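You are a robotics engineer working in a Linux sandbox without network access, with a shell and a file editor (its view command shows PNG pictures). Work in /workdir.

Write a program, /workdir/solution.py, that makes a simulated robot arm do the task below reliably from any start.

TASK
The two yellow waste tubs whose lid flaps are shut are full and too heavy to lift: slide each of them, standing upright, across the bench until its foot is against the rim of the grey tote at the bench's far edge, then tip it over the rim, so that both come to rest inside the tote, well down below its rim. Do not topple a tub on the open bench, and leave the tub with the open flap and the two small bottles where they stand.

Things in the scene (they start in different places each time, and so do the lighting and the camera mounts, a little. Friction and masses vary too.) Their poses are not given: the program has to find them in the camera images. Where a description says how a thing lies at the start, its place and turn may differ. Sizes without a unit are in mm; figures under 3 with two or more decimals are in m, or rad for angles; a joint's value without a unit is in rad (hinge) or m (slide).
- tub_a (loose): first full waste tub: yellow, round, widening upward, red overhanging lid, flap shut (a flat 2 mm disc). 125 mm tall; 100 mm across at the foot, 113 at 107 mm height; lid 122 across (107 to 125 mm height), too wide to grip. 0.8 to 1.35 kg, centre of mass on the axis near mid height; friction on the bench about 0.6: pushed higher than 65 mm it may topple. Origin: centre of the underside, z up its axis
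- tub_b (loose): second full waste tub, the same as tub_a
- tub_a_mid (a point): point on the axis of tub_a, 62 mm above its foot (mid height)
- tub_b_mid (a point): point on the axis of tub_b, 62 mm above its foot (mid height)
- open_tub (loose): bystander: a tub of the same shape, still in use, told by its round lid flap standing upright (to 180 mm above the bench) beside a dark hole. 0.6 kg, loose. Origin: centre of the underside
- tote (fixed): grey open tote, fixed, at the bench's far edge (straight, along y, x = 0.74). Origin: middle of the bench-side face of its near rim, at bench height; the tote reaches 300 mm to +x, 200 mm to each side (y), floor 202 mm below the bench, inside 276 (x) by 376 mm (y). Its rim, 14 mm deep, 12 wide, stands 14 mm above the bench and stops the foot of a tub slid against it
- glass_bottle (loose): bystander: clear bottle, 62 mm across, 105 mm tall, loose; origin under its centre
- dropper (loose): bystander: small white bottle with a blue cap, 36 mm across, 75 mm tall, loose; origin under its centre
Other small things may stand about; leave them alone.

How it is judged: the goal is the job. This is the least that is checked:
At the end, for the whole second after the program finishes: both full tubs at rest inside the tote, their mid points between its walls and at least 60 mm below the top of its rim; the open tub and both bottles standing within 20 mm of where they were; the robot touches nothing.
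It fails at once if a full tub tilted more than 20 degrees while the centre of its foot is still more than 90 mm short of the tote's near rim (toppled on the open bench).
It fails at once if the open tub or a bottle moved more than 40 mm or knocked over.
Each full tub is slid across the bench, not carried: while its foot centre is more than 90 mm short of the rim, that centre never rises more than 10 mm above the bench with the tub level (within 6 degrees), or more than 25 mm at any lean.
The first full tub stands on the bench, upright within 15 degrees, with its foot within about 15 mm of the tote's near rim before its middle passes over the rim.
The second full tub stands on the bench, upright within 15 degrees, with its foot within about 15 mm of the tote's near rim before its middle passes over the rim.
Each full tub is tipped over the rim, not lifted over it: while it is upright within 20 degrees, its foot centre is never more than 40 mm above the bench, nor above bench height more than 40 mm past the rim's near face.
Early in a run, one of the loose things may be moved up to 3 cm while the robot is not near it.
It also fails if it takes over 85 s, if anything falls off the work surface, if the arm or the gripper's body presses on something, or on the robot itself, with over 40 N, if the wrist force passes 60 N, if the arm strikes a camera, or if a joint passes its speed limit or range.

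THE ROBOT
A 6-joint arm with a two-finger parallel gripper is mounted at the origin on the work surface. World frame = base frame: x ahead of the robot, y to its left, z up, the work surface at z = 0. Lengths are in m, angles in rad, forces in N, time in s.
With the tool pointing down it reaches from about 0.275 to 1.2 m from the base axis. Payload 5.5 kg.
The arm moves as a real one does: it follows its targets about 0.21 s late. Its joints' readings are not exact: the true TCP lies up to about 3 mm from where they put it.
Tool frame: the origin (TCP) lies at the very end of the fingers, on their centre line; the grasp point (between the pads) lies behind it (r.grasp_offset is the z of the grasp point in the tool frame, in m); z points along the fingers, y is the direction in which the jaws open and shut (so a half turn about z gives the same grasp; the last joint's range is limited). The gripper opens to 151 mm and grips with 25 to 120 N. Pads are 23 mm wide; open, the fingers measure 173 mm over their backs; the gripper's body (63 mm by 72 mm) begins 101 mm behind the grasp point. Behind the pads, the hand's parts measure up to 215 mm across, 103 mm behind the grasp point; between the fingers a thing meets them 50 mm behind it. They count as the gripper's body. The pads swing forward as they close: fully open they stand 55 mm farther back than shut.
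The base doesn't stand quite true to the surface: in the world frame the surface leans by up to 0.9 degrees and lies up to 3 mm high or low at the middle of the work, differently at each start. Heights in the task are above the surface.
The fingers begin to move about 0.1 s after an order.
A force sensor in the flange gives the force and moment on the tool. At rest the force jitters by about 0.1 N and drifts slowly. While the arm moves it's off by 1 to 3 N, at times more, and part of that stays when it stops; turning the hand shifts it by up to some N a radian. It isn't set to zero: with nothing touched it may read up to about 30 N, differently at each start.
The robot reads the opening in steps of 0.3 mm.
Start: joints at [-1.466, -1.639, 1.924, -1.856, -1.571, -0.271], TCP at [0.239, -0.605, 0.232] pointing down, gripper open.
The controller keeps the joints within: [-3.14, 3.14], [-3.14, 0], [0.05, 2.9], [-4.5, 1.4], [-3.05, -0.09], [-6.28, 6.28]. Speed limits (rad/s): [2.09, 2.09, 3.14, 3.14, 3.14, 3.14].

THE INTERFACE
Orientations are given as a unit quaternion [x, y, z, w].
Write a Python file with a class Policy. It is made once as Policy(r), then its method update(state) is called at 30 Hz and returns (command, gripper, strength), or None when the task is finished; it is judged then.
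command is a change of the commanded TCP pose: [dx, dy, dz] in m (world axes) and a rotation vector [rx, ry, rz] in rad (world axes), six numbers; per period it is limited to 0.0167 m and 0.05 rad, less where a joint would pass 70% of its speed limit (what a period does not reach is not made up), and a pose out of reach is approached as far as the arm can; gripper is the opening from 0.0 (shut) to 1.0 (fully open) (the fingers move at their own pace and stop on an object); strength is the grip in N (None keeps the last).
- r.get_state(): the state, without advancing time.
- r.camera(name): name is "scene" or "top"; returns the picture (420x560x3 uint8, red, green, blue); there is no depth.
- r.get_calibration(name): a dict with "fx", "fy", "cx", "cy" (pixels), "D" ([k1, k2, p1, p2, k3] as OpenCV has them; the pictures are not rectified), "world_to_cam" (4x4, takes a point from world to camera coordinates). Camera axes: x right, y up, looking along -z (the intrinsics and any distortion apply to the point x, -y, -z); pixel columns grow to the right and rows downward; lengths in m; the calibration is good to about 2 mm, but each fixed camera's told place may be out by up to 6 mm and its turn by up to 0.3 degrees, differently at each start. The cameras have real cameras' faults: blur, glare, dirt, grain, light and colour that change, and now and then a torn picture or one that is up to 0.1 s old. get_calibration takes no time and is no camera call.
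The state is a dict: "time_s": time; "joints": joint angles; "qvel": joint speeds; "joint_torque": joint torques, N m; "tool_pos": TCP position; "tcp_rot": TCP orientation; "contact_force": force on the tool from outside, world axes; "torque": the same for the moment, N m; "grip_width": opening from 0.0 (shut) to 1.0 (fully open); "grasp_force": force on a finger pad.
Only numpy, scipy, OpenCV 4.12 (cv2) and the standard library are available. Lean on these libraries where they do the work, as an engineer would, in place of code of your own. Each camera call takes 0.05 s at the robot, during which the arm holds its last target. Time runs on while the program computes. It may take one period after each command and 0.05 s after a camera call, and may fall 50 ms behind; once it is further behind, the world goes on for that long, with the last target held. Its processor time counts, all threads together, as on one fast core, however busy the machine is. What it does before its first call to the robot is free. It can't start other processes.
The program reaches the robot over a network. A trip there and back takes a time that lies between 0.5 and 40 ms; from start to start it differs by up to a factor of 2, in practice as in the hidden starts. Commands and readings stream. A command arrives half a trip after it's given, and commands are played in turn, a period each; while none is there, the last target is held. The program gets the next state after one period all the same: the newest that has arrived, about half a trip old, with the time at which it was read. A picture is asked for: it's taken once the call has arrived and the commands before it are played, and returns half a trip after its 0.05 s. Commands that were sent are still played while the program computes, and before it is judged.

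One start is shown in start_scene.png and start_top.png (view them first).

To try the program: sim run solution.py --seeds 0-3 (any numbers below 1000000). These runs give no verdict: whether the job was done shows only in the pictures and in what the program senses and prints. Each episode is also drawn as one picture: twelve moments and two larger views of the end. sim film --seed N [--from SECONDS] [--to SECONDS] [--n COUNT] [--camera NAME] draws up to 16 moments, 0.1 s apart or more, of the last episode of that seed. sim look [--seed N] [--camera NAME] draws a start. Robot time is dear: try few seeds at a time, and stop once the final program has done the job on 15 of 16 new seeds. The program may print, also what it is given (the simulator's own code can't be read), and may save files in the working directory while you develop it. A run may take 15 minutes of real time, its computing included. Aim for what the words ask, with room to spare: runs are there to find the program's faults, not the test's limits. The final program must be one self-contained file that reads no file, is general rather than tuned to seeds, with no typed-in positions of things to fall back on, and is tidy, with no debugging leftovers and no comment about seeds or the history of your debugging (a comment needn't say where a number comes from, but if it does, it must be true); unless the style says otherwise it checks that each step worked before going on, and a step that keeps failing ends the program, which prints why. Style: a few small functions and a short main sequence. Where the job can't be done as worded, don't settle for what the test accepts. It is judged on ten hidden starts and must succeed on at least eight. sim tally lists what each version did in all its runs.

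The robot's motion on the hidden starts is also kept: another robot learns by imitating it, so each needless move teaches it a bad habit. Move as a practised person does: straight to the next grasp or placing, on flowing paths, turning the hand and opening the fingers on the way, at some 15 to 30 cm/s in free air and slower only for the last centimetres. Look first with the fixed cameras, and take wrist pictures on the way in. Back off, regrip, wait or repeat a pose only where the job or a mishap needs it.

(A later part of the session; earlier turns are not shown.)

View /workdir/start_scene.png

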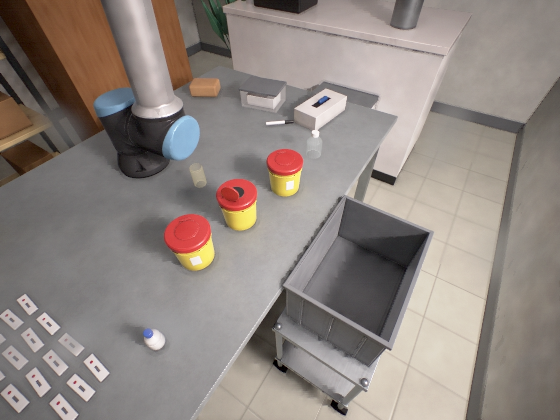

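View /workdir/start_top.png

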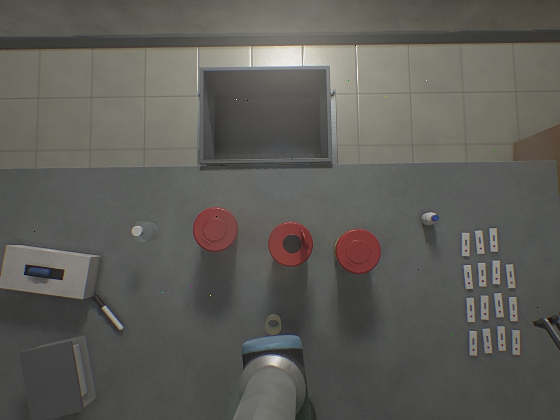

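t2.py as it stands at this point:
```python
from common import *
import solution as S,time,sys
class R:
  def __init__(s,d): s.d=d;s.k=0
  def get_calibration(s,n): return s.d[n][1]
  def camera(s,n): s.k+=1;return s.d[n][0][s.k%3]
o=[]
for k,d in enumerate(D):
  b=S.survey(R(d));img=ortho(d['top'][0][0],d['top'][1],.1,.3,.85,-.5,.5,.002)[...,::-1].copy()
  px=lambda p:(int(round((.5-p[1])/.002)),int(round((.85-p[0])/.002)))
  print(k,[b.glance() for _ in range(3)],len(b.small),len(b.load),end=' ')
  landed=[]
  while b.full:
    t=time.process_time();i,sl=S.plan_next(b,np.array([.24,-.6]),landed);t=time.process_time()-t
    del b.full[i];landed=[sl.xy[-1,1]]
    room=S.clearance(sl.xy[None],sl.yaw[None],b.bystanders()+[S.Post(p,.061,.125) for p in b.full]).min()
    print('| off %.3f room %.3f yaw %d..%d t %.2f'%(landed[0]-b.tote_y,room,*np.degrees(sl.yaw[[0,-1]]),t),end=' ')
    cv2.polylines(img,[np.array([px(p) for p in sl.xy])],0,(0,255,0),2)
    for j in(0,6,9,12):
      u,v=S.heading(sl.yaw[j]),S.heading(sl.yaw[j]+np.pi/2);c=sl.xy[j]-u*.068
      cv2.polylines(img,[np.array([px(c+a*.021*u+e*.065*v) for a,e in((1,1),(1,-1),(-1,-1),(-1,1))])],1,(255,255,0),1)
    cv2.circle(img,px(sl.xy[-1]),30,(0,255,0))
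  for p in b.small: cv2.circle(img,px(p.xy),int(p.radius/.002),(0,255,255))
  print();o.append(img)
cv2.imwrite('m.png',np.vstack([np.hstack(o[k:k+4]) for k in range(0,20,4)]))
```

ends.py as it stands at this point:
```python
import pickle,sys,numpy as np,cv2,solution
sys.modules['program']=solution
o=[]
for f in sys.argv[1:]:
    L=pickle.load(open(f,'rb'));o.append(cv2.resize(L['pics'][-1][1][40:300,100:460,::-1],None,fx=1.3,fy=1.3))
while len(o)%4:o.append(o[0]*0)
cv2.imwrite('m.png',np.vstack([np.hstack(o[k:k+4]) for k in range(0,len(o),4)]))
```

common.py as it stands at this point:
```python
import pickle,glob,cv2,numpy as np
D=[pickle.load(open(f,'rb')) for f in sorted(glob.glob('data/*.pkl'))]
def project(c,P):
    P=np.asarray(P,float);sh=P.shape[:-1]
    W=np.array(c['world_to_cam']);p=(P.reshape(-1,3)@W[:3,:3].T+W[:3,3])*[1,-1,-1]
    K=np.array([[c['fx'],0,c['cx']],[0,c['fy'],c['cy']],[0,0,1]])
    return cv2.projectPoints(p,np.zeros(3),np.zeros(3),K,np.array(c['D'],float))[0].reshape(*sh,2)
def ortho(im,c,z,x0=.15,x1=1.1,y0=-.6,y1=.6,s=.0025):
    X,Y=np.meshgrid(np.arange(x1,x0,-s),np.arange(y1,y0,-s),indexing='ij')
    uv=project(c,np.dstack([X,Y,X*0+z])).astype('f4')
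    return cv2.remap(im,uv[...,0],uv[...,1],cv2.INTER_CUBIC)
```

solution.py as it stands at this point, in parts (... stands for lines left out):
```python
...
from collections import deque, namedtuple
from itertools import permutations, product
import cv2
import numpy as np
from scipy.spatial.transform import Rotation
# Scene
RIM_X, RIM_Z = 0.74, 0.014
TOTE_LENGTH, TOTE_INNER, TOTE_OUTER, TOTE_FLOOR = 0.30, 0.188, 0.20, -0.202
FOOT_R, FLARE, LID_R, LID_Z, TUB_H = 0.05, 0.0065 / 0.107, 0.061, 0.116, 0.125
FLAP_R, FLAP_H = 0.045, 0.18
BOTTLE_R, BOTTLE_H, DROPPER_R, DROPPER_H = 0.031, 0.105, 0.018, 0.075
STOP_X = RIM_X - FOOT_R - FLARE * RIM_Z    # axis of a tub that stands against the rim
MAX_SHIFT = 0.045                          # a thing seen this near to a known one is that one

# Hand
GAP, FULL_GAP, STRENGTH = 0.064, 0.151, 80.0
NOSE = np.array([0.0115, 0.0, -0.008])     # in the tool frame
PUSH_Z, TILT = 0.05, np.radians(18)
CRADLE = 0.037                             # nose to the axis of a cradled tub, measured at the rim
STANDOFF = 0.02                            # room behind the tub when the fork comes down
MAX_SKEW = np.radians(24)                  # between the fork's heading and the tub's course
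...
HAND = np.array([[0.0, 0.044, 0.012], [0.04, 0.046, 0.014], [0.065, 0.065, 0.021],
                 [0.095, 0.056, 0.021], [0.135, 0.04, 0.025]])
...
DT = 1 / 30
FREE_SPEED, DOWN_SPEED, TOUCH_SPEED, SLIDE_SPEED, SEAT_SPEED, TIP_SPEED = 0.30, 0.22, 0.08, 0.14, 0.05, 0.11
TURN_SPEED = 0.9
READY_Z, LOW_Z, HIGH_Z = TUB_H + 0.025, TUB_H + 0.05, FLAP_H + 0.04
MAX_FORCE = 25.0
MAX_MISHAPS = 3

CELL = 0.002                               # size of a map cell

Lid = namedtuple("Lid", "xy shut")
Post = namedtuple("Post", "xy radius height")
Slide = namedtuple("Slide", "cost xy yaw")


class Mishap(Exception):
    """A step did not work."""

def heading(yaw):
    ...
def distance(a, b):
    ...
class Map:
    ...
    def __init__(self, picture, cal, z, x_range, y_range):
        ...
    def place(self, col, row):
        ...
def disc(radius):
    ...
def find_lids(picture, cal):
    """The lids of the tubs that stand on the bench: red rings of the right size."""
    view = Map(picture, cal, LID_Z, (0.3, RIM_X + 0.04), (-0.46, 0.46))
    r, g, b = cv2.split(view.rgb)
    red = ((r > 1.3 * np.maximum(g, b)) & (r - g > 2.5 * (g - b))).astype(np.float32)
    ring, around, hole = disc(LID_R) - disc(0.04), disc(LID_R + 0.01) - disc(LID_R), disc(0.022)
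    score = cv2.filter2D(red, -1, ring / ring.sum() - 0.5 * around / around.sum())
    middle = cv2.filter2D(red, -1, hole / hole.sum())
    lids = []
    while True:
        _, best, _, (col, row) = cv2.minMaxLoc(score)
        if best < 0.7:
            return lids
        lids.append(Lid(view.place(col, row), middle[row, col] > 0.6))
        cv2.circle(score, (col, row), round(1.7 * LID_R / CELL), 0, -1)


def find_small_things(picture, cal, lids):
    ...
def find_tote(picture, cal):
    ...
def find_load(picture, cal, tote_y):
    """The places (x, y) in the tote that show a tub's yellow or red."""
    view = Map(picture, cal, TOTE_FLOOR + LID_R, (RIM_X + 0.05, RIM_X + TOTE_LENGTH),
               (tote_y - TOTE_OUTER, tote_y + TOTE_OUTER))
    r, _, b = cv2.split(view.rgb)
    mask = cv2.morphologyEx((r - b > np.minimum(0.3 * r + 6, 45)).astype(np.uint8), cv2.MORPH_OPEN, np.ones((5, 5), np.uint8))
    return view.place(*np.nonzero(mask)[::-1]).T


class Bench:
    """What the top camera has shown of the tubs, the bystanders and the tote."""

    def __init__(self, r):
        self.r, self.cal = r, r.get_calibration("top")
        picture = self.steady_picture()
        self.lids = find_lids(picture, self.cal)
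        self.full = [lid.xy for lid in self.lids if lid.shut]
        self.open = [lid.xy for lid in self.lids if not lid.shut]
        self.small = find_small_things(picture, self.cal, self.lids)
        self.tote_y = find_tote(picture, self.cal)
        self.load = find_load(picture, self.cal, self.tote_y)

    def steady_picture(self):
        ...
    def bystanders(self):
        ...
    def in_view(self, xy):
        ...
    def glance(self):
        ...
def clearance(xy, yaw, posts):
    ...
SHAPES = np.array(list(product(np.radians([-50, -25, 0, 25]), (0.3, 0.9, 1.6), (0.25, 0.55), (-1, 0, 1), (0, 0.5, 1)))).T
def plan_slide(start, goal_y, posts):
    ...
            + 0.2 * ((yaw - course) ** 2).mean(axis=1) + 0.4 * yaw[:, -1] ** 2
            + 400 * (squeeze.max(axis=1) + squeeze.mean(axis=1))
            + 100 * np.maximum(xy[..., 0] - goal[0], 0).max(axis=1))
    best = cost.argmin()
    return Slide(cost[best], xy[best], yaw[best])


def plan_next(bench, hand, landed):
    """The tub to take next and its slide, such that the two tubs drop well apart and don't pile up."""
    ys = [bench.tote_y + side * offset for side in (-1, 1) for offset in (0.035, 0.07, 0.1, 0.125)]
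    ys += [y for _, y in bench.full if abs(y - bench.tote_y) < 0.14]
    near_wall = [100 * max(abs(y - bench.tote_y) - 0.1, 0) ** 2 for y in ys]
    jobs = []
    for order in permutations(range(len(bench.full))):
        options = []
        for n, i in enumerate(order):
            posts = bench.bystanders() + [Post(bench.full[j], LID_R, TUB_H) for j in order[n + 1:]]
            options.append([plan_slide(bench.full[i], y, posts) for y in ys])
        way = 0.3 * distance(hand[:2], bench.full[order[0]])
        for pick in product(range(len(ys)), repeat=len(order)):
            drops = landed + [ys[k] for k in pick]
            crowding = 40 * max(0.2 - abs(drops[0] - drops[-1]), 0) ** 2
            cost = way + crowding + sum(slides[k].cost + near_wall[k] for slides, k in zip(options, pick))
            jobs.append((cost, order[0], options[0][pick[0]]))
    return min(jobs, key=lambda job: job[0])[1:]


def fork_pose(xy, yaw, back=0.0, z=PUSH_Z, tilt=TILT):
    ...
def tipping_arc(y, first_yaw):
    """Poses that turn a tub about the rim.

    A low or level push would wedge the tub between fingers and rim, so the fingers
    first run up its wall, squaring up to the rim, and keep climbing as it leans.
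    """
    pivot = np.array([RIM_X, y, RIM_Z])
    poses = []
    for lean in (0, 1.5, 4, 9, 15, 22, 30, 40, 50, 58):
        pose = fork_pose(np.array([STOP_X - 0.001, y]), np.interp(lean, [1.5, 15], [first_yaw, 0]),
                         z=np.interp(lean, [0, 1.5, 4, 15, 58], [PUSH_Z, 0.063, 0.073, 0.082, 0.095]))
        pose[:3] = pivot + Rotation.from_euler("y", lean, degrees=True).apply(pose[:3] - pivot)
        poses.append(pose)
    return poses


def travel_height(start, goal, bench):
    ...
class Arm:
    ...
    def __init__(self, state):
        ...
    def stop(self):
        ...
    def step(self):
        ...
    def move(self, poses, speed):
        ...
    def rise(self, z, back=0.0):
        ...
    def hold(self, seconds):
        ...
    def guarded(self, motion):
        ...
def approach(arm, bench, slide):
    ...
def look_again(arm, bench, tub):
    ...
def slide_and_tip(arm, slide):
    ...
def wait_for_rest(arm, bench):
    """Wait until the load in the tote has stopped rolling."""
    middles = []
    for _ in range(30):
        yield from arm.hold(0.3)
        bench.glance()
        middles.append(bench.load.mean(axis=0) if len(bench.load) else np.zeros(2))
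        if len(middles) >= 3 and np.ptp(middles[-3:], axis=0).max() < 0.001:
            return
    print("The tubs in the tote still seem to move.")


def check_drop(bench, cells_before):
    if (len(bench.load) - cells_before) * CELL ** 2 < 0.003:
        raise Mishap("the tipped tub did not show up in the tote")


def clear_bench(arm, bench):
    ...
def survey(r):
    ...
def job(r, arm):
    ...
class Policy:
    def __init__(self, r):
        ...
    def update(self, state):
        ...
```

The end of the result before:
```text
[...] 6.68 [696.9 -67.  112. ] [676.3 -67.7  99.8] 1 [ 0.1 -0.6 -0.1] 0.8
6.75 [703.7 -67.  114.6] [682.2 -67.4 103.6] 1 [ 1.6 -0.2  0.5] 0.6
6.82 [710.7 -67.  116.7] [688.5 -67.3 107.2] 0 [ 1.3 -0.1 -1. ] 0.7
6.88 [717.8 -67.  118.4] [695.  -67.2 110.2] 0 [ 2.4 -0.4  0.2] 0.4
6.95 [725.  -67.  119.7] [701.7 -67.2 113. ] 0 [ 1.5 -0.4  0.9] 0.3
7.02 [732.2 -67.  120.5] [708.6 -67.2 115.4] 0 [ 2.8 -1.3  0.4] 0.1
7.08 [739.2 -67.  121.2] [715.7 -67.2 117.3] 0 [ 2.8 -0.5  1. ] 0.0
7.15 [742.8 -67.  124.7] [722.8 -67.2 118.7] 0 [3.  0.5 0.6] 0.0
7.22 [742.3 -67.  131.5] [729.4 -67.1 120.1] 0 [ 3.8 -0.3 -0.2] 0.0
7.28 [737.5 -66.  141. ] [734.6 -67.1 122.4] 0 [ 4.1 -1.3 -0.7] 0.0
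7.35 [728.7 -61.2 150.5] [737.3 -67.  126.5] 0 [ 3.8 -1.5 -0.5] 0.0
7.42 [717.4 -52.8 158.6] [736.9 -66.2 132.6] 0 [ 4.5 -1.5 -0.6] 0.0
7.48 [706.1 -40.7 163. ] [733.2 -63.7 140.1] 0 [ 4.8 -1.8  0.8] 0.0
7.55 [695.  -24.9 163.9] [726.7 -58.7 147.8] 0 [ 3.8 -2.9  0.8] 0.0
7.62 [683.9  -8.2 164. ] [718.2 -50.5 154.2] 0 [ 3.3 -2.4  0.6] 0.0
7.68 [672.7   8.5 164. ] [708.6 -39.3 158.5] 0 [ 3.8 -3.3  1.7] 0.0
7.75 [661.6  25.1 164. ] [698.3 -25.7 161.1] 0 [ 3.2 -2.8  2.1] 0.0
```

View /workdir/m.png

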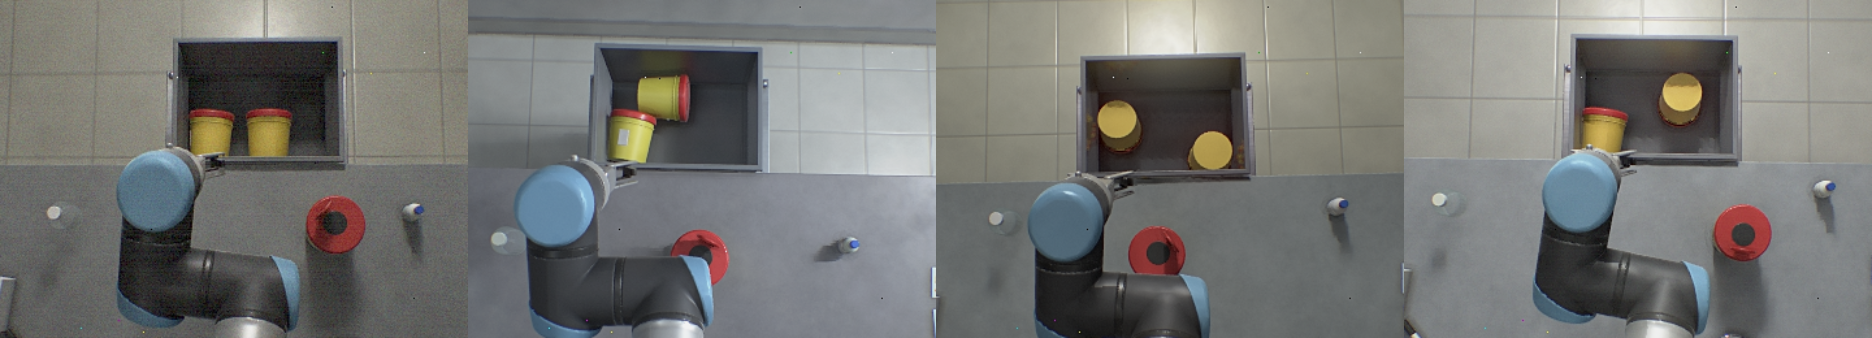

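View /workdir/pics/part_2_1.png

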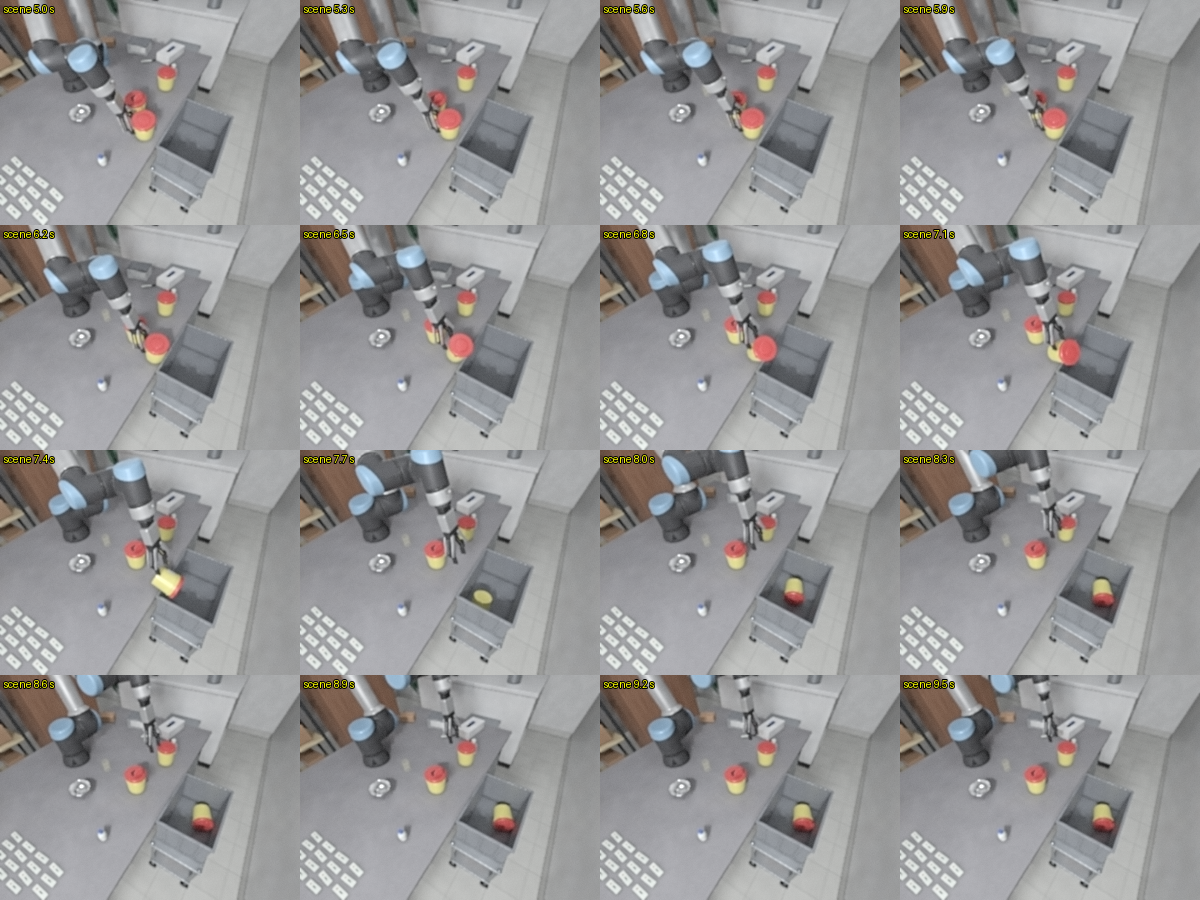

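```bash
cd /workdir; sim film --seed 1 --from 9.0 --to 13.5 --n 16 --camera top
```

View /workdir/pics/part_3_1.png

```text
picture: /workdir/pics/part_3_1.png
```

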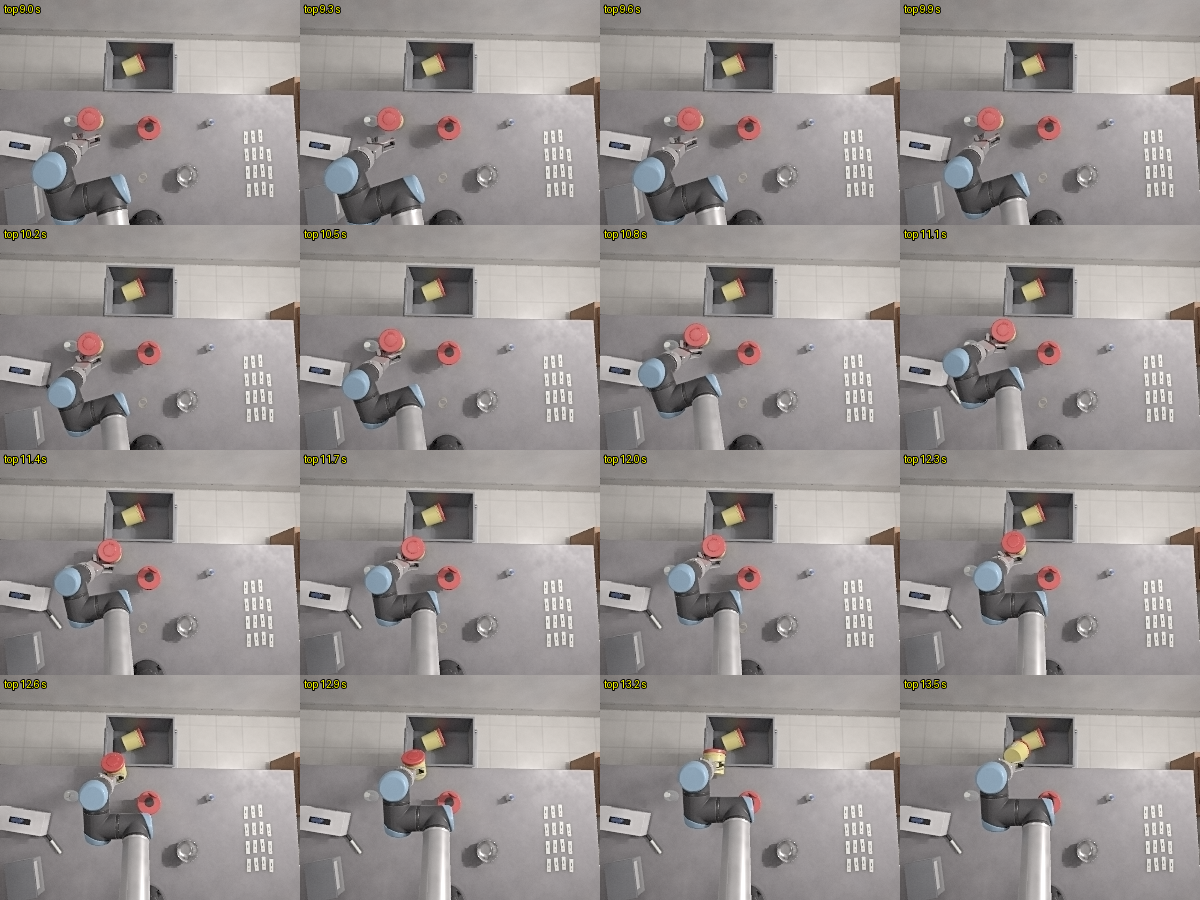

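```bash
cd /workdir; python3 - <<'E'
s=open('solution.py').read()
def rep(a,b):
    global s
    assert s.count(a)==1,a
    s=s.replace(a,b)
rep("(0.035, 0.07, 0.1, 0.125)","(0.035, 0.065, 0.09, 0.11, 0.125)")
rep("100 * max(abs(y - bench.tote_y) - 0.1, 0)","160 * max(abs(y - bench.tote_y) - 0.09, 0)")
rep("40, 50, 58):","39, 48, 57, 66):")
rep("[0, 1.5, 4, 15, 58]","[0, 1.5, 4, 15, 66]")
rep("0.082, 0.095]","0.082, 0.096]")
open('solution.py','w').write(s)
E
python3 t2.py | cut -c1-120; cat solution.py tail.py > dev.py; sim run dev.py --seeds 8-11 | grep -v -e glance -e drawn;  sim run dev.py --seeds 16-19 | grep -v -e glance -e drawn; python3 ends.py $(ls logs/*|tail -8)
```

View /workdir/m.png

```text
0 [False, False, False] 3 0 | off -0.035 room 0.027 yaw -38..-24 t 0.05 | off 0.110 room 0.037 yaw -56..0 t 0.01 
1 [False, False, False] 2 0 | off -0.065 room 0.023 yaw -25..-12 t 0.04 | off 0.110 room 0.050 yaw -45..0 t 0.01 
2 [False, False, False] 2 0 | off -0.125 room 0.003 yaw 39..24 t 0.04 | off 0.090 room 0.020 yaw -5..-23 t 0.01 
3 [False, False, False] 3 0 | off -0.110 room 0.031 yaw 22..12 t 0.04 | off 0.065 room 0.028 yaw 20..12 t 0.01 
4 [False, False, False] 2 0 | off -0.090 room 0.024 yaw 47..18 t 0.04 | off 0.125 room 0.020 yaw -50..-24 t 0.01 
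5 [False, False, False] 3 0 | off 0.090 room 0.026 yaw 48..12 t 0.04 | off -0.090 room 0.029 yaw 30..0 t 0.01 
6 [False, False, False] 2 0 | off -0.035 room 0.025 yaw -7..-12 t 0.05 | off 0.110 room 0.046 yaw -48..0 t 0.01 
7 [False, False, False] 2 0 | off -0.090 room 0.027 yaw -3..-12 t 0.04 | off 0.090 room 0.050 yaw -10..0 t 0.01 
8 [False, False, False] 3 0 | off -0.090 room 0.050 yaw 38..0 t 0.04 | off 0.090 room 0.033 yaw 6..12 t 0.01 
9 [False, False, False] 2 0 | off -0.090 room 0.029 yaw -28..-1 t 0.04 | off 0.090 room 0.039 yaw -51..0 t 0.01 
10 [False, False, False] 2 0 | off -0.090 room 0.050 yaw -4..0 t 0.03 | off 0.090 room 0.050 yaw -20..0 t 0.01 
11 [False, False, False] 3 0 | off -0.090 room 0.025 yaw 43..14 t 0.04 | off 0.090 room 0.030 yaw -28..0 t 0.01 
12 [False, False, False] 3 0 | off -0.125 room 0.012 yaw 52..24 t 0.05 | off 0.090 room 0.030 yaw -28..0 t 0.01 
13 [False, False, False] 3 0 | off 0.035 room 0.028 yaw 24..15 t 0.04 | off -0.110 room 0.050 yaw 36..0 t 0.01 
14 [False, False, False] 3 0 | off -0.035 room 0.029 yaw -41..0 t 0.04 | off 0.110 room 0.038 yaw -56..0 t 0.01 
15 [False, False, False] 3 0 | off -0.110 room 0.025 yaw 58..12 t 0.04 | off 0.065 room 0.040 yaw 26..0 t 0.01 
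16 [False, False, False] 2 0 | off -0.110 room 0.024 yaw 34..12 t 0.05 | off 0.110 room 0.016 yaw -46..-24 t 0.01 
17 [False, False, False] 2 0 | off -0.090 room 0.029 yaw 27..24 t 0.04 | off 0.110 room 0.025 yaw -57..-24 t 0.01 
18 [False, False, False] 3 0 | off -0.090 room 0.007 yaw 80..0 t 0.04 | off 0.090 room 0.014 yaw -13..0 t 0.02 
19 [False, False, False] 3 0 | off -0.090 room 0.027 yaw 51..12 t 0.05 | off 0.090 room 0.029 yaw -46..-12 t 0.01 
seed 8: ran (17.35 s)
  peaks (forces smoothed over 0.04 s; joint_speed as a share of its limit): {'wrist_N': 4.87, 'joint_speed': 0.37}
  printed:
    0.0 plan [ 0.474 -0.026] off -0.090 room 0.050 yaw -4..0 landed []
    2.5 moved [[0.0, 0.0], [0.016, 0.006], [0.0, 0.0]] []
    2.5 plan [ 0.49 -0.02] off -0.090 room 0.050 yaw -6..0 landed []
    6.8 plan [0.528 0.196] off 0.090 room 0.050 yaw -20..0 landed [-0.09]
    8.7 plan [0.528 0.196] off -0.090 room 0.050 yaw -57..0 landed [0.083]
    Both full tubs are in the tote.
    bystander shift mm [0, 0, 0] pad max 3.5
    /workdir/logs/1799221880911654729.pkl
seed 9: ran (15.47 s)
  peaks (forces smoothed over 0.04 s; joint_speed as a share of its limit): {'wrist_N': 7.24, 'joint_speed': 0.34}
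  printed:
    0.0 plan [ 0.578 -0.18 ] off -0.090 room 0.050 yaw 38..0 landed []
    2.6 moved [[0.0, 0.0], [-0.014, 0.02], [0.0, 0.0]] []
    2.6 plan [ 0.564 -0.16 ] off -0.090 room 0.050 yaw 27..0 landed []
    6.6 plan [0.476 0.058] off 0.090 room 0.033 yaw 6..12 landed [-0.09]
    Both full tubs are in the tote.
    bystander shift mm [0, 0] pad max 4.8
    /workdir/logs/1799221879453001793.pkl
seed 10: ran (18.27 s)
  peaks (forces smoothed over 0.04 s; joint_speed as a share of its limit): {'wrist_N': 5.75, 'joint_speed': 0.44}
  printed:
    0.0 plan [ 0.496 -0.018] off -0.090 room 0.029 yaw -28..-1 landed []
    6.9 plan [0.544 0.234] off 0.090 room 0.039 yaw -51..0 landed [-0.09]
    9.1 moved [[-0.014, 0.01], [0.0, 0.0]] []
    9.1 plan [0.53  0.244] off -0.090 room 0.027 yaw -43..0 landed [0.043]
    Both full tubs are in the tote.
    bystander shift mm [2, 221, 0, 0] pad max 5.2
    /workdir/logs/1799221881990720544.pkl
seed 11: ran (15.97 s, 0.05 s of it while the program computed)
  peaks (forces smoothed over 0.04 s; joint_speed as a share of its limit): {'wrist_N': 6.51, 'joint_speed': 0.28}
  printed:
    0.0 plan [ 0.526 -0.236] off -0.090 room 0.025 yaw 43..14 landed []
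    2.7 moved [[0.0, 0.0], [0.006, -0.022], [0.0, 0.0]] []
    2.7 plan [ 0.526 -0.236] off -0.090 room 0.025 yaw 43..14 landed []
    7.0 plan [0.554 0.14 ] off 0.090 room 0.028 yaw -21..0 landed [-0.09]
    8.9 plan [0.554 0.14 ] off 0.110 room 0.033 yaw -13..0 landed [-0.032]
    Both full tubs are in the tote.
    bystander shift mm [128, 0, 0] pad max 4.1
    /workdir/logs/1799221876769529346.pkl
4 run
seed 16: ran (19.52 s)
  peaks (forces smoothed over 0.04 s; joint_speed as a share of its limit): {'wrist_N': 5.77, 'joint_speed': 0.35}
  printed:
    0.0 plan [ 0.604 -0.248] off -0.110 room 0.024 yaw 34..12 landed []
    6.3 plan [0.496 0.296] off 0.110 room 0.016 yaw -46..-24 landed [-0.11]
    8.9 plan [0.496 0.296] off 0.125 room 0.030 yaw -45..-24 landed [0.092]
    Both full tubs are in the tote.
    bystander shift mm [0, 0] pad max 3.1
    /workdir/logs/1799221912392446255.pkl
seed 17: ran (16.98 s, 0.05 s of it while the program computed)
  peaks (forces smoothed over 0.04 s; joint_speed as a share of its limit): {'wrist_N': 5.88, 'joint_speed': 0.35}
  printed:
    0.0 plan [ 0.508 -0.214] off -0.090 room 0.029 yaw 27..24 landed []
    6.5 plan [0.512 0.328] off 0.110 room 0.025 yaw -57..-24 landed [-0.09]
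    9.0 plan [0.512 0.328] off 0.125 room 0.023 yaw -54..-12 landed [0.037]
    Both full tubs are in the tote.
    bystander shift mm [0, 0] pad max 3.5
    /workdir/logs/1799221905888395280.pkl
seed 18: ran (19.9 s)
  peaks (forces smoothed over 0.04 s; joint_speed as a share of its limit): {'wrist_N': 5.3, 'joint_speed': 0.37}
  printed:
    0.0 plan [ 0.652 -0.242] off -0.090 room 0.007 yaw 80..0 landed []
    3.4 moved [[0.016, 0.0], [0.0, 0.0], [0.0, 0.0]] []
    3.4 plan [ 0.668 -0.242] off -0.090 room 0.006 yaw 61..1 landed []
    8.7 plan [0.59  0.304] off 0.090 room 0.014 yaw -13..0 landed [-0.09]
    10.7 plan [0.59  0.304] off -0.035 room 0.007 yaw -23..0 landed [0.105]
    Both full tubs are in the tote.
    bystander shift mm [14, 0, 0] pad max 4.0
    /workdir/logs/1799221908947112638.pkl
seed 19: ran (17.75 s)
  peaks (forces smoothed over 0.04 s; joint_speed as a share of its limit): {'wrist_N': 7.51, 'joint_speed': 0.33}
  printed:
    0.0 plan [ 0.512 -0.246] off -0.090 room 0.027 yaw 51..12 landed []
    2.8 moved [[-0.028, 0.0], [0.0, 0.0], [0.0, 0.0]] []
    2.8 plan [ 0.512 -0.246] off -0.090 room 0.027 yaw 51..12 landed []
    7.6 plan [0.54  0.262] off 0.090 room 0.030 yaw -39..-12 landed [-0.09]
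    9.6 plan [0.54  0.262] off 0.035 room 0.016 yaw -24..-24 landed [0.121]
    Both full tubs are in the tote.
    bystander shift mm [0, 0] pad max 5.0
    /workdir/logs/1799221907448817315.pkl
4 run
```

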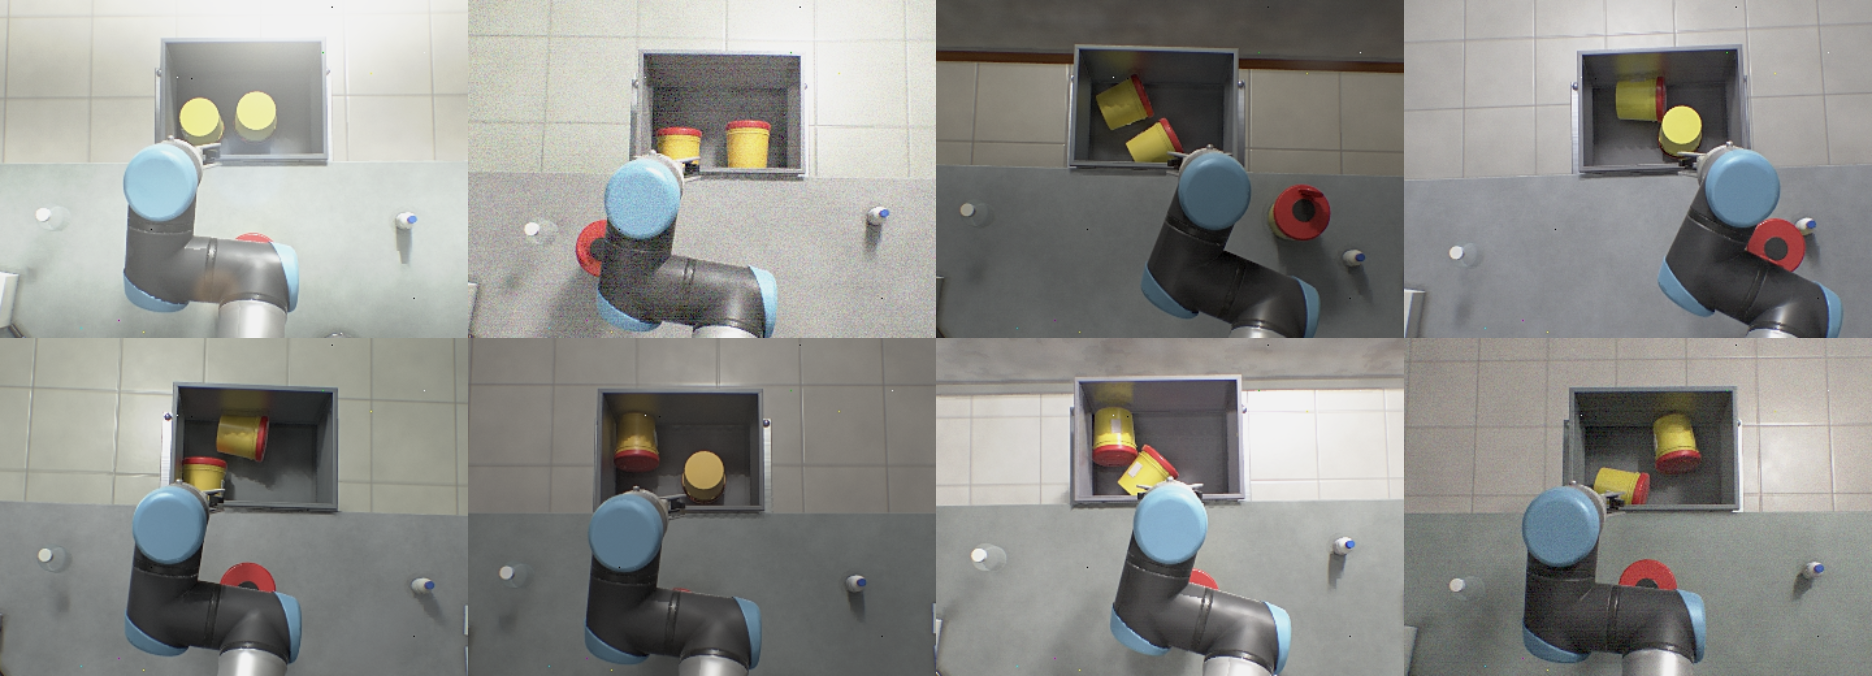

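```bash
cd /workdir; python3 - <<'E'
import pickle,sys,numpy as np,cv2,solution as S
sys.modules['program']=S
L=pickle.load(open('logs/1799221908947112638.pkl','rb'))
for t,im in L['pics']:
    l=S.find_lids(im,L['cal']);print(round(t,1),[(x.xy.round(3).tolist(),bool(x.shut)) for x in l],[p.xy.round(3).tolist() for p in S.find_small_things(im,L['cal'],l)])
E
sim film --seed 18 --from 3.5 --to 17 --n 16 --camera top
```

View /workdir/pics/part_4_18.png

```text
0.0 [([0.59, 0.304], True), ([0.514, -0.038], False), ([0.652, -0.242], True)] [[0.329, 0.468], [0.613, 0.412], [0.624, -0.393]]
0.0 [([0.514, -0.038], False), ([0.59, 0.304], True), ([0.652, -0.242], True)] [[0.329, 0.468], [0.613, 0.412], [0.624, -0.393]]
0.0 [([0.514, -0.038], False), ([0.59, 0.304], True), ([0.652, -0.242], True)] [[0.329, 0.468], [0.613, 0.412], [0.624, -0.393]]
3.4 [([0.59, 0.304], True), ([0.514, -0.038], False), ([0.668, -0.242], True)] [[0.33, 0.469], [0.613, 0.412], [0.624, -0.393]]
3.4 [([0.59, 0.304], True), ([0.514, -0.038], False), ([0.668, -0.242], True)] [[0.33, 0.469], [0.613, 0.412], [0.624, -0.393]]
10.7 [([0.514, -0.038], False), ([0.59, 0.304], True)] [[0.332, 0.234], [0.474, 0.412], [0.518, 0.406], [0.613, 0.412], [0.624, -0.393]]
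17.1 [] [[0.329, 0.469], [0.453, 0.082], [0.527, -0.055], [0.612, 0.412], [0.624, -0.393]]
17.4 [] [[0.356, -0.138], [0.329, 0.469], [0.431, 0.085], [0.509, -0.051], [0.613, 0.412], [0.624, -0.393]]
17.8 [] [[0.354, -0.137], [0.329, 0.469], [0.43, 0.086], [0.508, -0.05], [0.613, 0.412], [0.624, -0.393]]
18.2 [] [[0.354, -0.138], [0.329, 0.468], [0.43, 0.086], [0.508, -0.05], [0.613, 0.412], [0.624, -0.393]]
18.5 [] [[0.354, -0.138], [0.329, 0.469], [0.43, 0.086], [0.508, -0.051], [0.613, 0.412], [0.624, -0.393]]
picture: /workdir/pics/part_4_18.png
```

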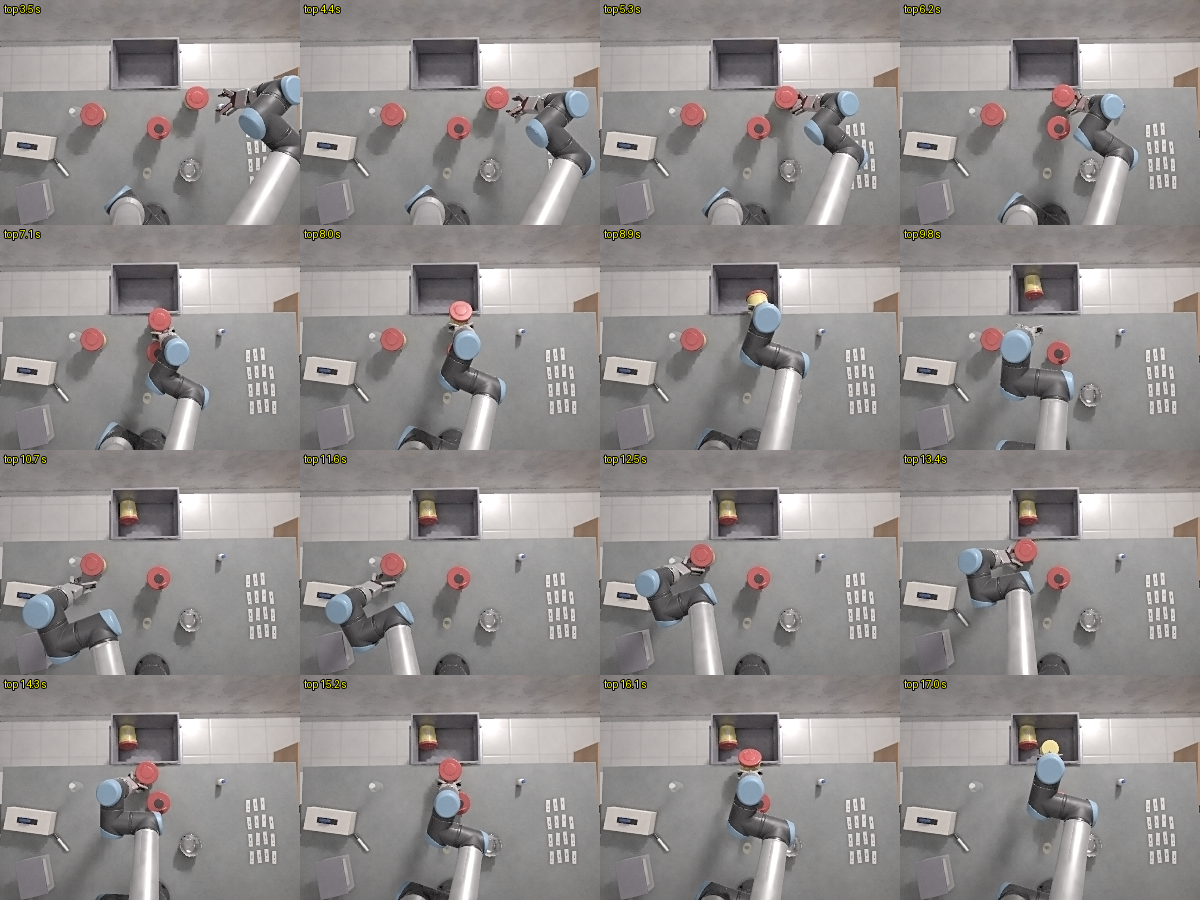

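```bash
cd /workdir; python3 - <<'E'
s=open('solution.py').read()
def rep(a,b):
    global s
    assert s.count(a)==1,a
    s=s.replace(a,b)
def between(a,b,new):
    global s
    i=s.index(a);j=s.index(b,i);s=s[:i]+new+s[j:]
rep("MAX_SHIFT =","""DROP_X = RIM_X + 0.08                      # about where a tipped tub lands
TUB_AREA = 0.003                           # the least that shows of a tub in the tote, m^2
MAX_SHIFT =""")
rep('"xy shut"','"xy hole"')
rep("middle = cv2.filter2D(red, -1, hole / hole.sum())","holes = cv2.filter2D(1 - red, -1, middle / middle.sum())")
rep("ring, around, hole =","ring, around, middle =")
rep("middle[row, col] > 0.6","holes[row, col]")
rep('"""The lids of the tubs that stand on the bench: red rings of the right size."""','"""The lids of the standing tubs (red rings of the right size), the one with the plainest hole first."""')
rep("            return lids\n","            return sorted(lids, key=lambda lid: -lid.hole)\n")
rep("""        self.full = [lid.xy for lid in self.lids if lid.shut]
        self.open = [lid.xy for lid in self.lids if not lid.shut]
""","""        self.open = [lid.xy for lid in self.lids[:1] if lid.hole > 0.4]
        self.full = [lid.xy for lid in self.lids[len(self.open):]]
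""")
rep('''    """The places (x, y) in the tote that show a tub's yellow or red."""''','''    """The middle and the area of what shows a tub's yellow or red in the tote."""''')
between("    mask = cv2.morphologyEx((r - b","class Bench",'''    coloured = (r - b > np.minimum(0.3 * r + 6, 45)).astype(np.uint8)
    moments = cv2.moments(cv2.morphologyEx(coloured, cv2.MORPH_OPEN, np.ones((5, 5), np.uint8)))
    cells = max(moments["m00"], 1)
    return Load(view.place(moments["m10"] / cells, moments["m01"] / cells), cells * CELL ** 2)


''')
rep('Post = namedtuple','Load = namedtuple("Load", "xy area")\nPost = namedtuple')
rep("def plan_next(",'''def drop_room(y, other):
    """How far a tub tipped at y lands from another; room along x counts for more."""
    return np.hypot(1.5 * (other[0] - DROP_X), other[1] - y)


def plan_next(''')
rep("""such that the two tubs drop well apart and don't pile up.\"\"\"""","""such that the two tubs land well apart.

    `landed` is the place of the tub that is in the tote already, if there is one.
    \"\"\"""")
rep("""            drops = landed + [ys[k] for k in pick]
            crowding = 40 * max(0.2 - abs(drops[0] - drops[-1]), 0) ** 2
""","""            other = (DROP_X, ys[pick[1]]) if landed is None else landed
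            crowding = 40 * max(0.2 - drop_room(ys[pick[0]], other), 0) ** 2
""")
rep("bench.load.mean(axis=0) if len(bench.load) else np.zeros(2)","bench.load.xy")
between("def check_drop","def job(",'''def check_drop(bench, area_before):
    if bench.load.area < area_before + TUB_AREA:
        raise Mishap("the tipped tub did not show up in the tote")


def clear_bench(arm, bench):
    """Put the full tubs into the tote, one after the other."""
    landed = bench.load.xy if len(bench.full) == 1 else None
    area_before = 0.0
    while bench.full:
        index, slide = plan_next(bench, arm.pose, landed)
        yield from approach(arm, bench, slide)
        changed = yield from look_again(arm, bench, bench.full[index])
        if landed is not None:
            check_drop(bench, area_before)
            landed = bench.load.xy
            changed |= drop_room(slide.xy[-1, 1], landed) < 0.13
        if changed:
            index, slide = plan_next(bench, arm.pose, landed)
            yield from approach(arm, bench, slide)
        yield from arm.guarded(slide_and_tip(arm, slide))
        del bench.full[index]
        landed, area_before = (DROP_X, slide.xy[-1, 1]), bench.load.area
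    yield from arm.rise(LOW_Z, back=0.04)
    yield from wait_for_rest(arm, bench)
    check_drop(bench, area_before)


def survey(r):
    """Look at the bench and make sure that every tub is accounted for."""
    bench = Bench(r)
    expected = 2 if bench.load.area < TUB_AREA else 1 if bench.load.area < 0.018 else 0
    if len(bench.open) != 1 or len(bench.full) != expected:
        raise Mishap(f"{len(bench.full)} shut and {len(bench.open)} open tubs stand on the bench, not {expected} and 1")
    return bench


''')
open('solution.py','w').write(s)
E
python3 - <<'E'
import pickle,sys,glob,solution as S
sys.modules['program']=S
for f in sorted(glob.glob('/workdir/logs/*'))[4:]:
    L=pickle.load(open(f,'rb'))
    print([round(S.find_load(im,L['cal'],L['tote']).area,4) for t,im in L['pics']])
E
cat > rec.py <<'E'

_ta=tipping_arc;_n=[0]
_st=slide_and_tip
def slide_and_tip(arm,slide):
    _n[0]+=1
    print('slide',slide.xy[0].round(3),slide.xy[-1].round(3),np.degrees(slide.yaw[[0,-1]]).round(),arm.state['time_s'])
    for c in _st(arm,slide):
        yield c
        if _n[0] in (1,3) and arm.pose[0]>.66 and arm.pose[2]>.085 and abs(arm.pose[1]-slide.xy[-1,1])<.03 and arm.state['grasp_force']>.2:
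            arm.stop();raise Mishap('forced')
E
cat solution.py rec.py > dev.py; sim run dev.py --seeds 6-7
```

```text
[0.0, 0.0, 0.0, 0.0, 0.0, 0.0141, 0.0282, 0.0275, 0.0278, 0.0276]
[0.0, 0.0, 0.0, 0.0, 0.0144, 0.028, 0.0276, 0.0276, 0.0276]
[0.0, 0.0, 0.0, 0.0, 0.011, 0.0252, 0.0289, 0.0273, 0.0275, 0.0274]
[0.0, 0.0, 0.0, 0.0, 0.0142, 0.0141, 0.028, 0.0271, 0.0271, 0.027, 0.0271]
[0.0, 0.0, 0.0, 0.0, 0.0, 0.0059, 0.0184, 0.017, 0.0174, 0.0174, 0.0174]
[0.0, 0.0, 0.0, 0.0, 0.0, 0.0141, 0.025, 0.0235, 0.0235, 0.0235]
[0.0, 0.0, 0.0, 0.0, 0.0, 0.0147, 0.0265, 0.0278, 0.0276, 0.0275]
[0.0, 0.0, 0.0, 0.0, 0.0143, 0.0141, 0.0248, 0.0274, 0.0273, 0.0273]
[0.0, 0.0, 0.0, 0.0, 0.0149, 0.0255, 0.0251, 0.0252, 0.0252]
[0.0, 0.0, 0.0, 0.0, 0.0, 0.0156, 0.0255, 0.0267, 0.0268, 0.0268, 0.0267]
[0.0, 0.0, 0.0, 0.0, 0.0, 0.0153, 0.023, 0.0264, 0.026, 0.0261, 0.0261]
[0.0, 0.0, 0.0, 0.0, 0.0132, 0.0239, 0.0275, 0.0271, 0.0266, 0.0255, 0.025, 0.026, 0.0253, 0.0257, 0.0256, 0.0257, 0.0253]
seed 6: ran (33.45 s)
  peaks (forces smoothed over 0.04 s; joint_speed as a share of its limit): {'wrist_N': 6.42, 'joint_speed': 0.36}
  printed:
    slide [ 0.512 -0.03 ] [ 0.681 -0.053] [ -8. -12.] 2.5583
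    Mishap: forced.
    slide [ 0.679 -0.054] [ 0.681 -0.054] [-25.   0.] 11.5833
    slide [0.526 0.268] [0.681 0.092] [-49.  -0.] 16.65
    Mishap: forced.
    slide [0.679 0.092] [0.681 0.092] [0. 0.] 26.8417
    Both full tubs are in the tote.
seed 7: ran (25.36 s)
  peaks (forces smoothed over 0.04 s; joint_speed as a share of its limit): {'wrist_N': 6.98, 'joint_speed': 0.37}
  printed:
    slide [ 0.58  -0.032] [ 0.681 -0.048] [ -9. -12.] 2.975
    Mishap: forced.
    slide [ 0.679 -0.05 ] [ 0.681 -0.05 ] [-25.   0.] 11.2333
    slide [0.518 0.162] [0.681 0.007] [-44.  -0.] 16.725
    Mishap: forced.
    Mishap: 1 shut and 1 open tubs stand on the bench, not 0 and 1.
    Giving up after 3 mishaps.
seed 6 drawn, picture: /workdir/pics/film_55_6.png
seed 7 drawn, picture: /workdir/pics/film_55_7.png
2 run
```

```bash
cd /workdir; python3 - <<'E'
s=open('solution.py').read()
def rep(a,b):
    global s
    assert s.count(a)==1,a
    s=s.replace(a,b)
rep("(r - b > np.minimum(0.3 * r + 6, 45))","(r - b - np.median(r - b) > np.minimum(0.3 * r + 6, 34))")
rep("(RIM_X + 0.05, RIM_X + TOTE_LENGTH),\n","(RIM_X + 0.065, RIM_X + TOTE_LENGTH),\n")
i=s.index("    expected = 2");j=s.index("    return bench\n",i)
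s=s[:i]+'''    least_load = {2: 0.0, 1: TUB_AREA, 0: 0.016}.get(len(bench.full), np.inf)
    if not bench.open or bench.load.area < least_load:
        raise Mishap(f"the tubs don't add up: {len(bench.full)} shut and {len(bench.open)} open ones are on the bench")
'''+s[j:]
open('solution.py','w').write(s)
E
python3 - <<'E'
import pickle,sys,glob,solution as S
from common import D
sys.modules['program']=S
for f in sorted(glob.glob('/workdir/logs/*')):
    L=pickle.load(open(f,'rb'))
    print([round(S.find_load(im,L['cal'],L['tote']).area,4) for t,im in L['pics']])
print(max(S.find_load(d['top'][0][0],d['top'][1],S.find_tote(d['top'][0][0],d['top'][1])).area for d in D))
E
```

View /workdir/pics/film_55_7.png

```text
[0.0, 0.0, 0.0, 0.0, 0.0001, 0.0001, 0.0001, 0.0, 0.0001, 0.0001, 0.0001, 0.0001]
[0.0, 0.0, 0.0, 0.0, 0.015, 0.0149, 0.0149, 0.0149, 0.015, 0.0298, 0.0282, 0.0282, 0.0282, 0.0282, 0.0282, 0.0282]
[0.0, 0.0, 0.0, 0.0, 0.0, 0.0013, 0.0013, 0.0013, 0.0013, 0.0011, 0.0011, 0.0011, 0.0]
[0.0, 0.0, 0.0, 0.0, 0.0004, 0.0004, 0.0004, 0.0, 0.0004, 0.0004, 0.0004, 0.0004]
[0.0, 0.0, 0.0, 0.0, 0.0, 0.013, 0.0269, 0.026, 0.0262, 0.026]
[0.0, 0.0, 0.0, 0.0, 0.0151, 0.028, 0.0274, 0.0274, 0.0275]
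[0.0, 0.0, 0.0, 0.0, 0.0089, 0.0209, 0.0221, 0.0205, 0.0205, 0.0204]
[0.0, 0.0, 0.0, 0.0, 0.0138, 0.0138, 0.026, 0.0251, 0.0251, 0.0251, 0.025]
[0.0, 0.0, 0.0, 0.0, 0.0, 0.0078, 0.0199, 0.0186, 0.0186, 0.0186, 0.0185]
[0.0, 0.0, 0.0, 0.0, 0.0, 0.0128, 0.0236, 0.0221, 0.0222, 0.0222]
[0.0, 0.0, 0.0, 0.0, 0.0, 0.0148, 0.0251, 0.0257, 0.0254, 0.0253]
[0.0, 0.0, 0.0, 0.0, 0.0146, 0.0144, 0.0246, 0.0272, 0.0271, 0.027]
[0.0, 0.0, 0.0, 0.0, 0.0149, 0.0256, 0.0248, 0.0247, 0.0248]
[0.0, 0.0, 0.0, 0.0, 0.0, 0.0151, 0.0237, 0.0226, 0.0226, 0.0226, 0.0226]
[0.0, 0.0, 0.0, 0.0, 0.0, 0.0158, 0.0229, 0.0262, 0.0258, 0.0258, 0.0258]
[0.0, 0.0, 0.0, 0.0, 0.0119, 0.0231, 0.0266, 0.0256, 0.0244, 0.023, 0.0227, 0.0231, 0.0234, 0.0234, 0.023, 0.0235, 0.0232]
4e-06
```

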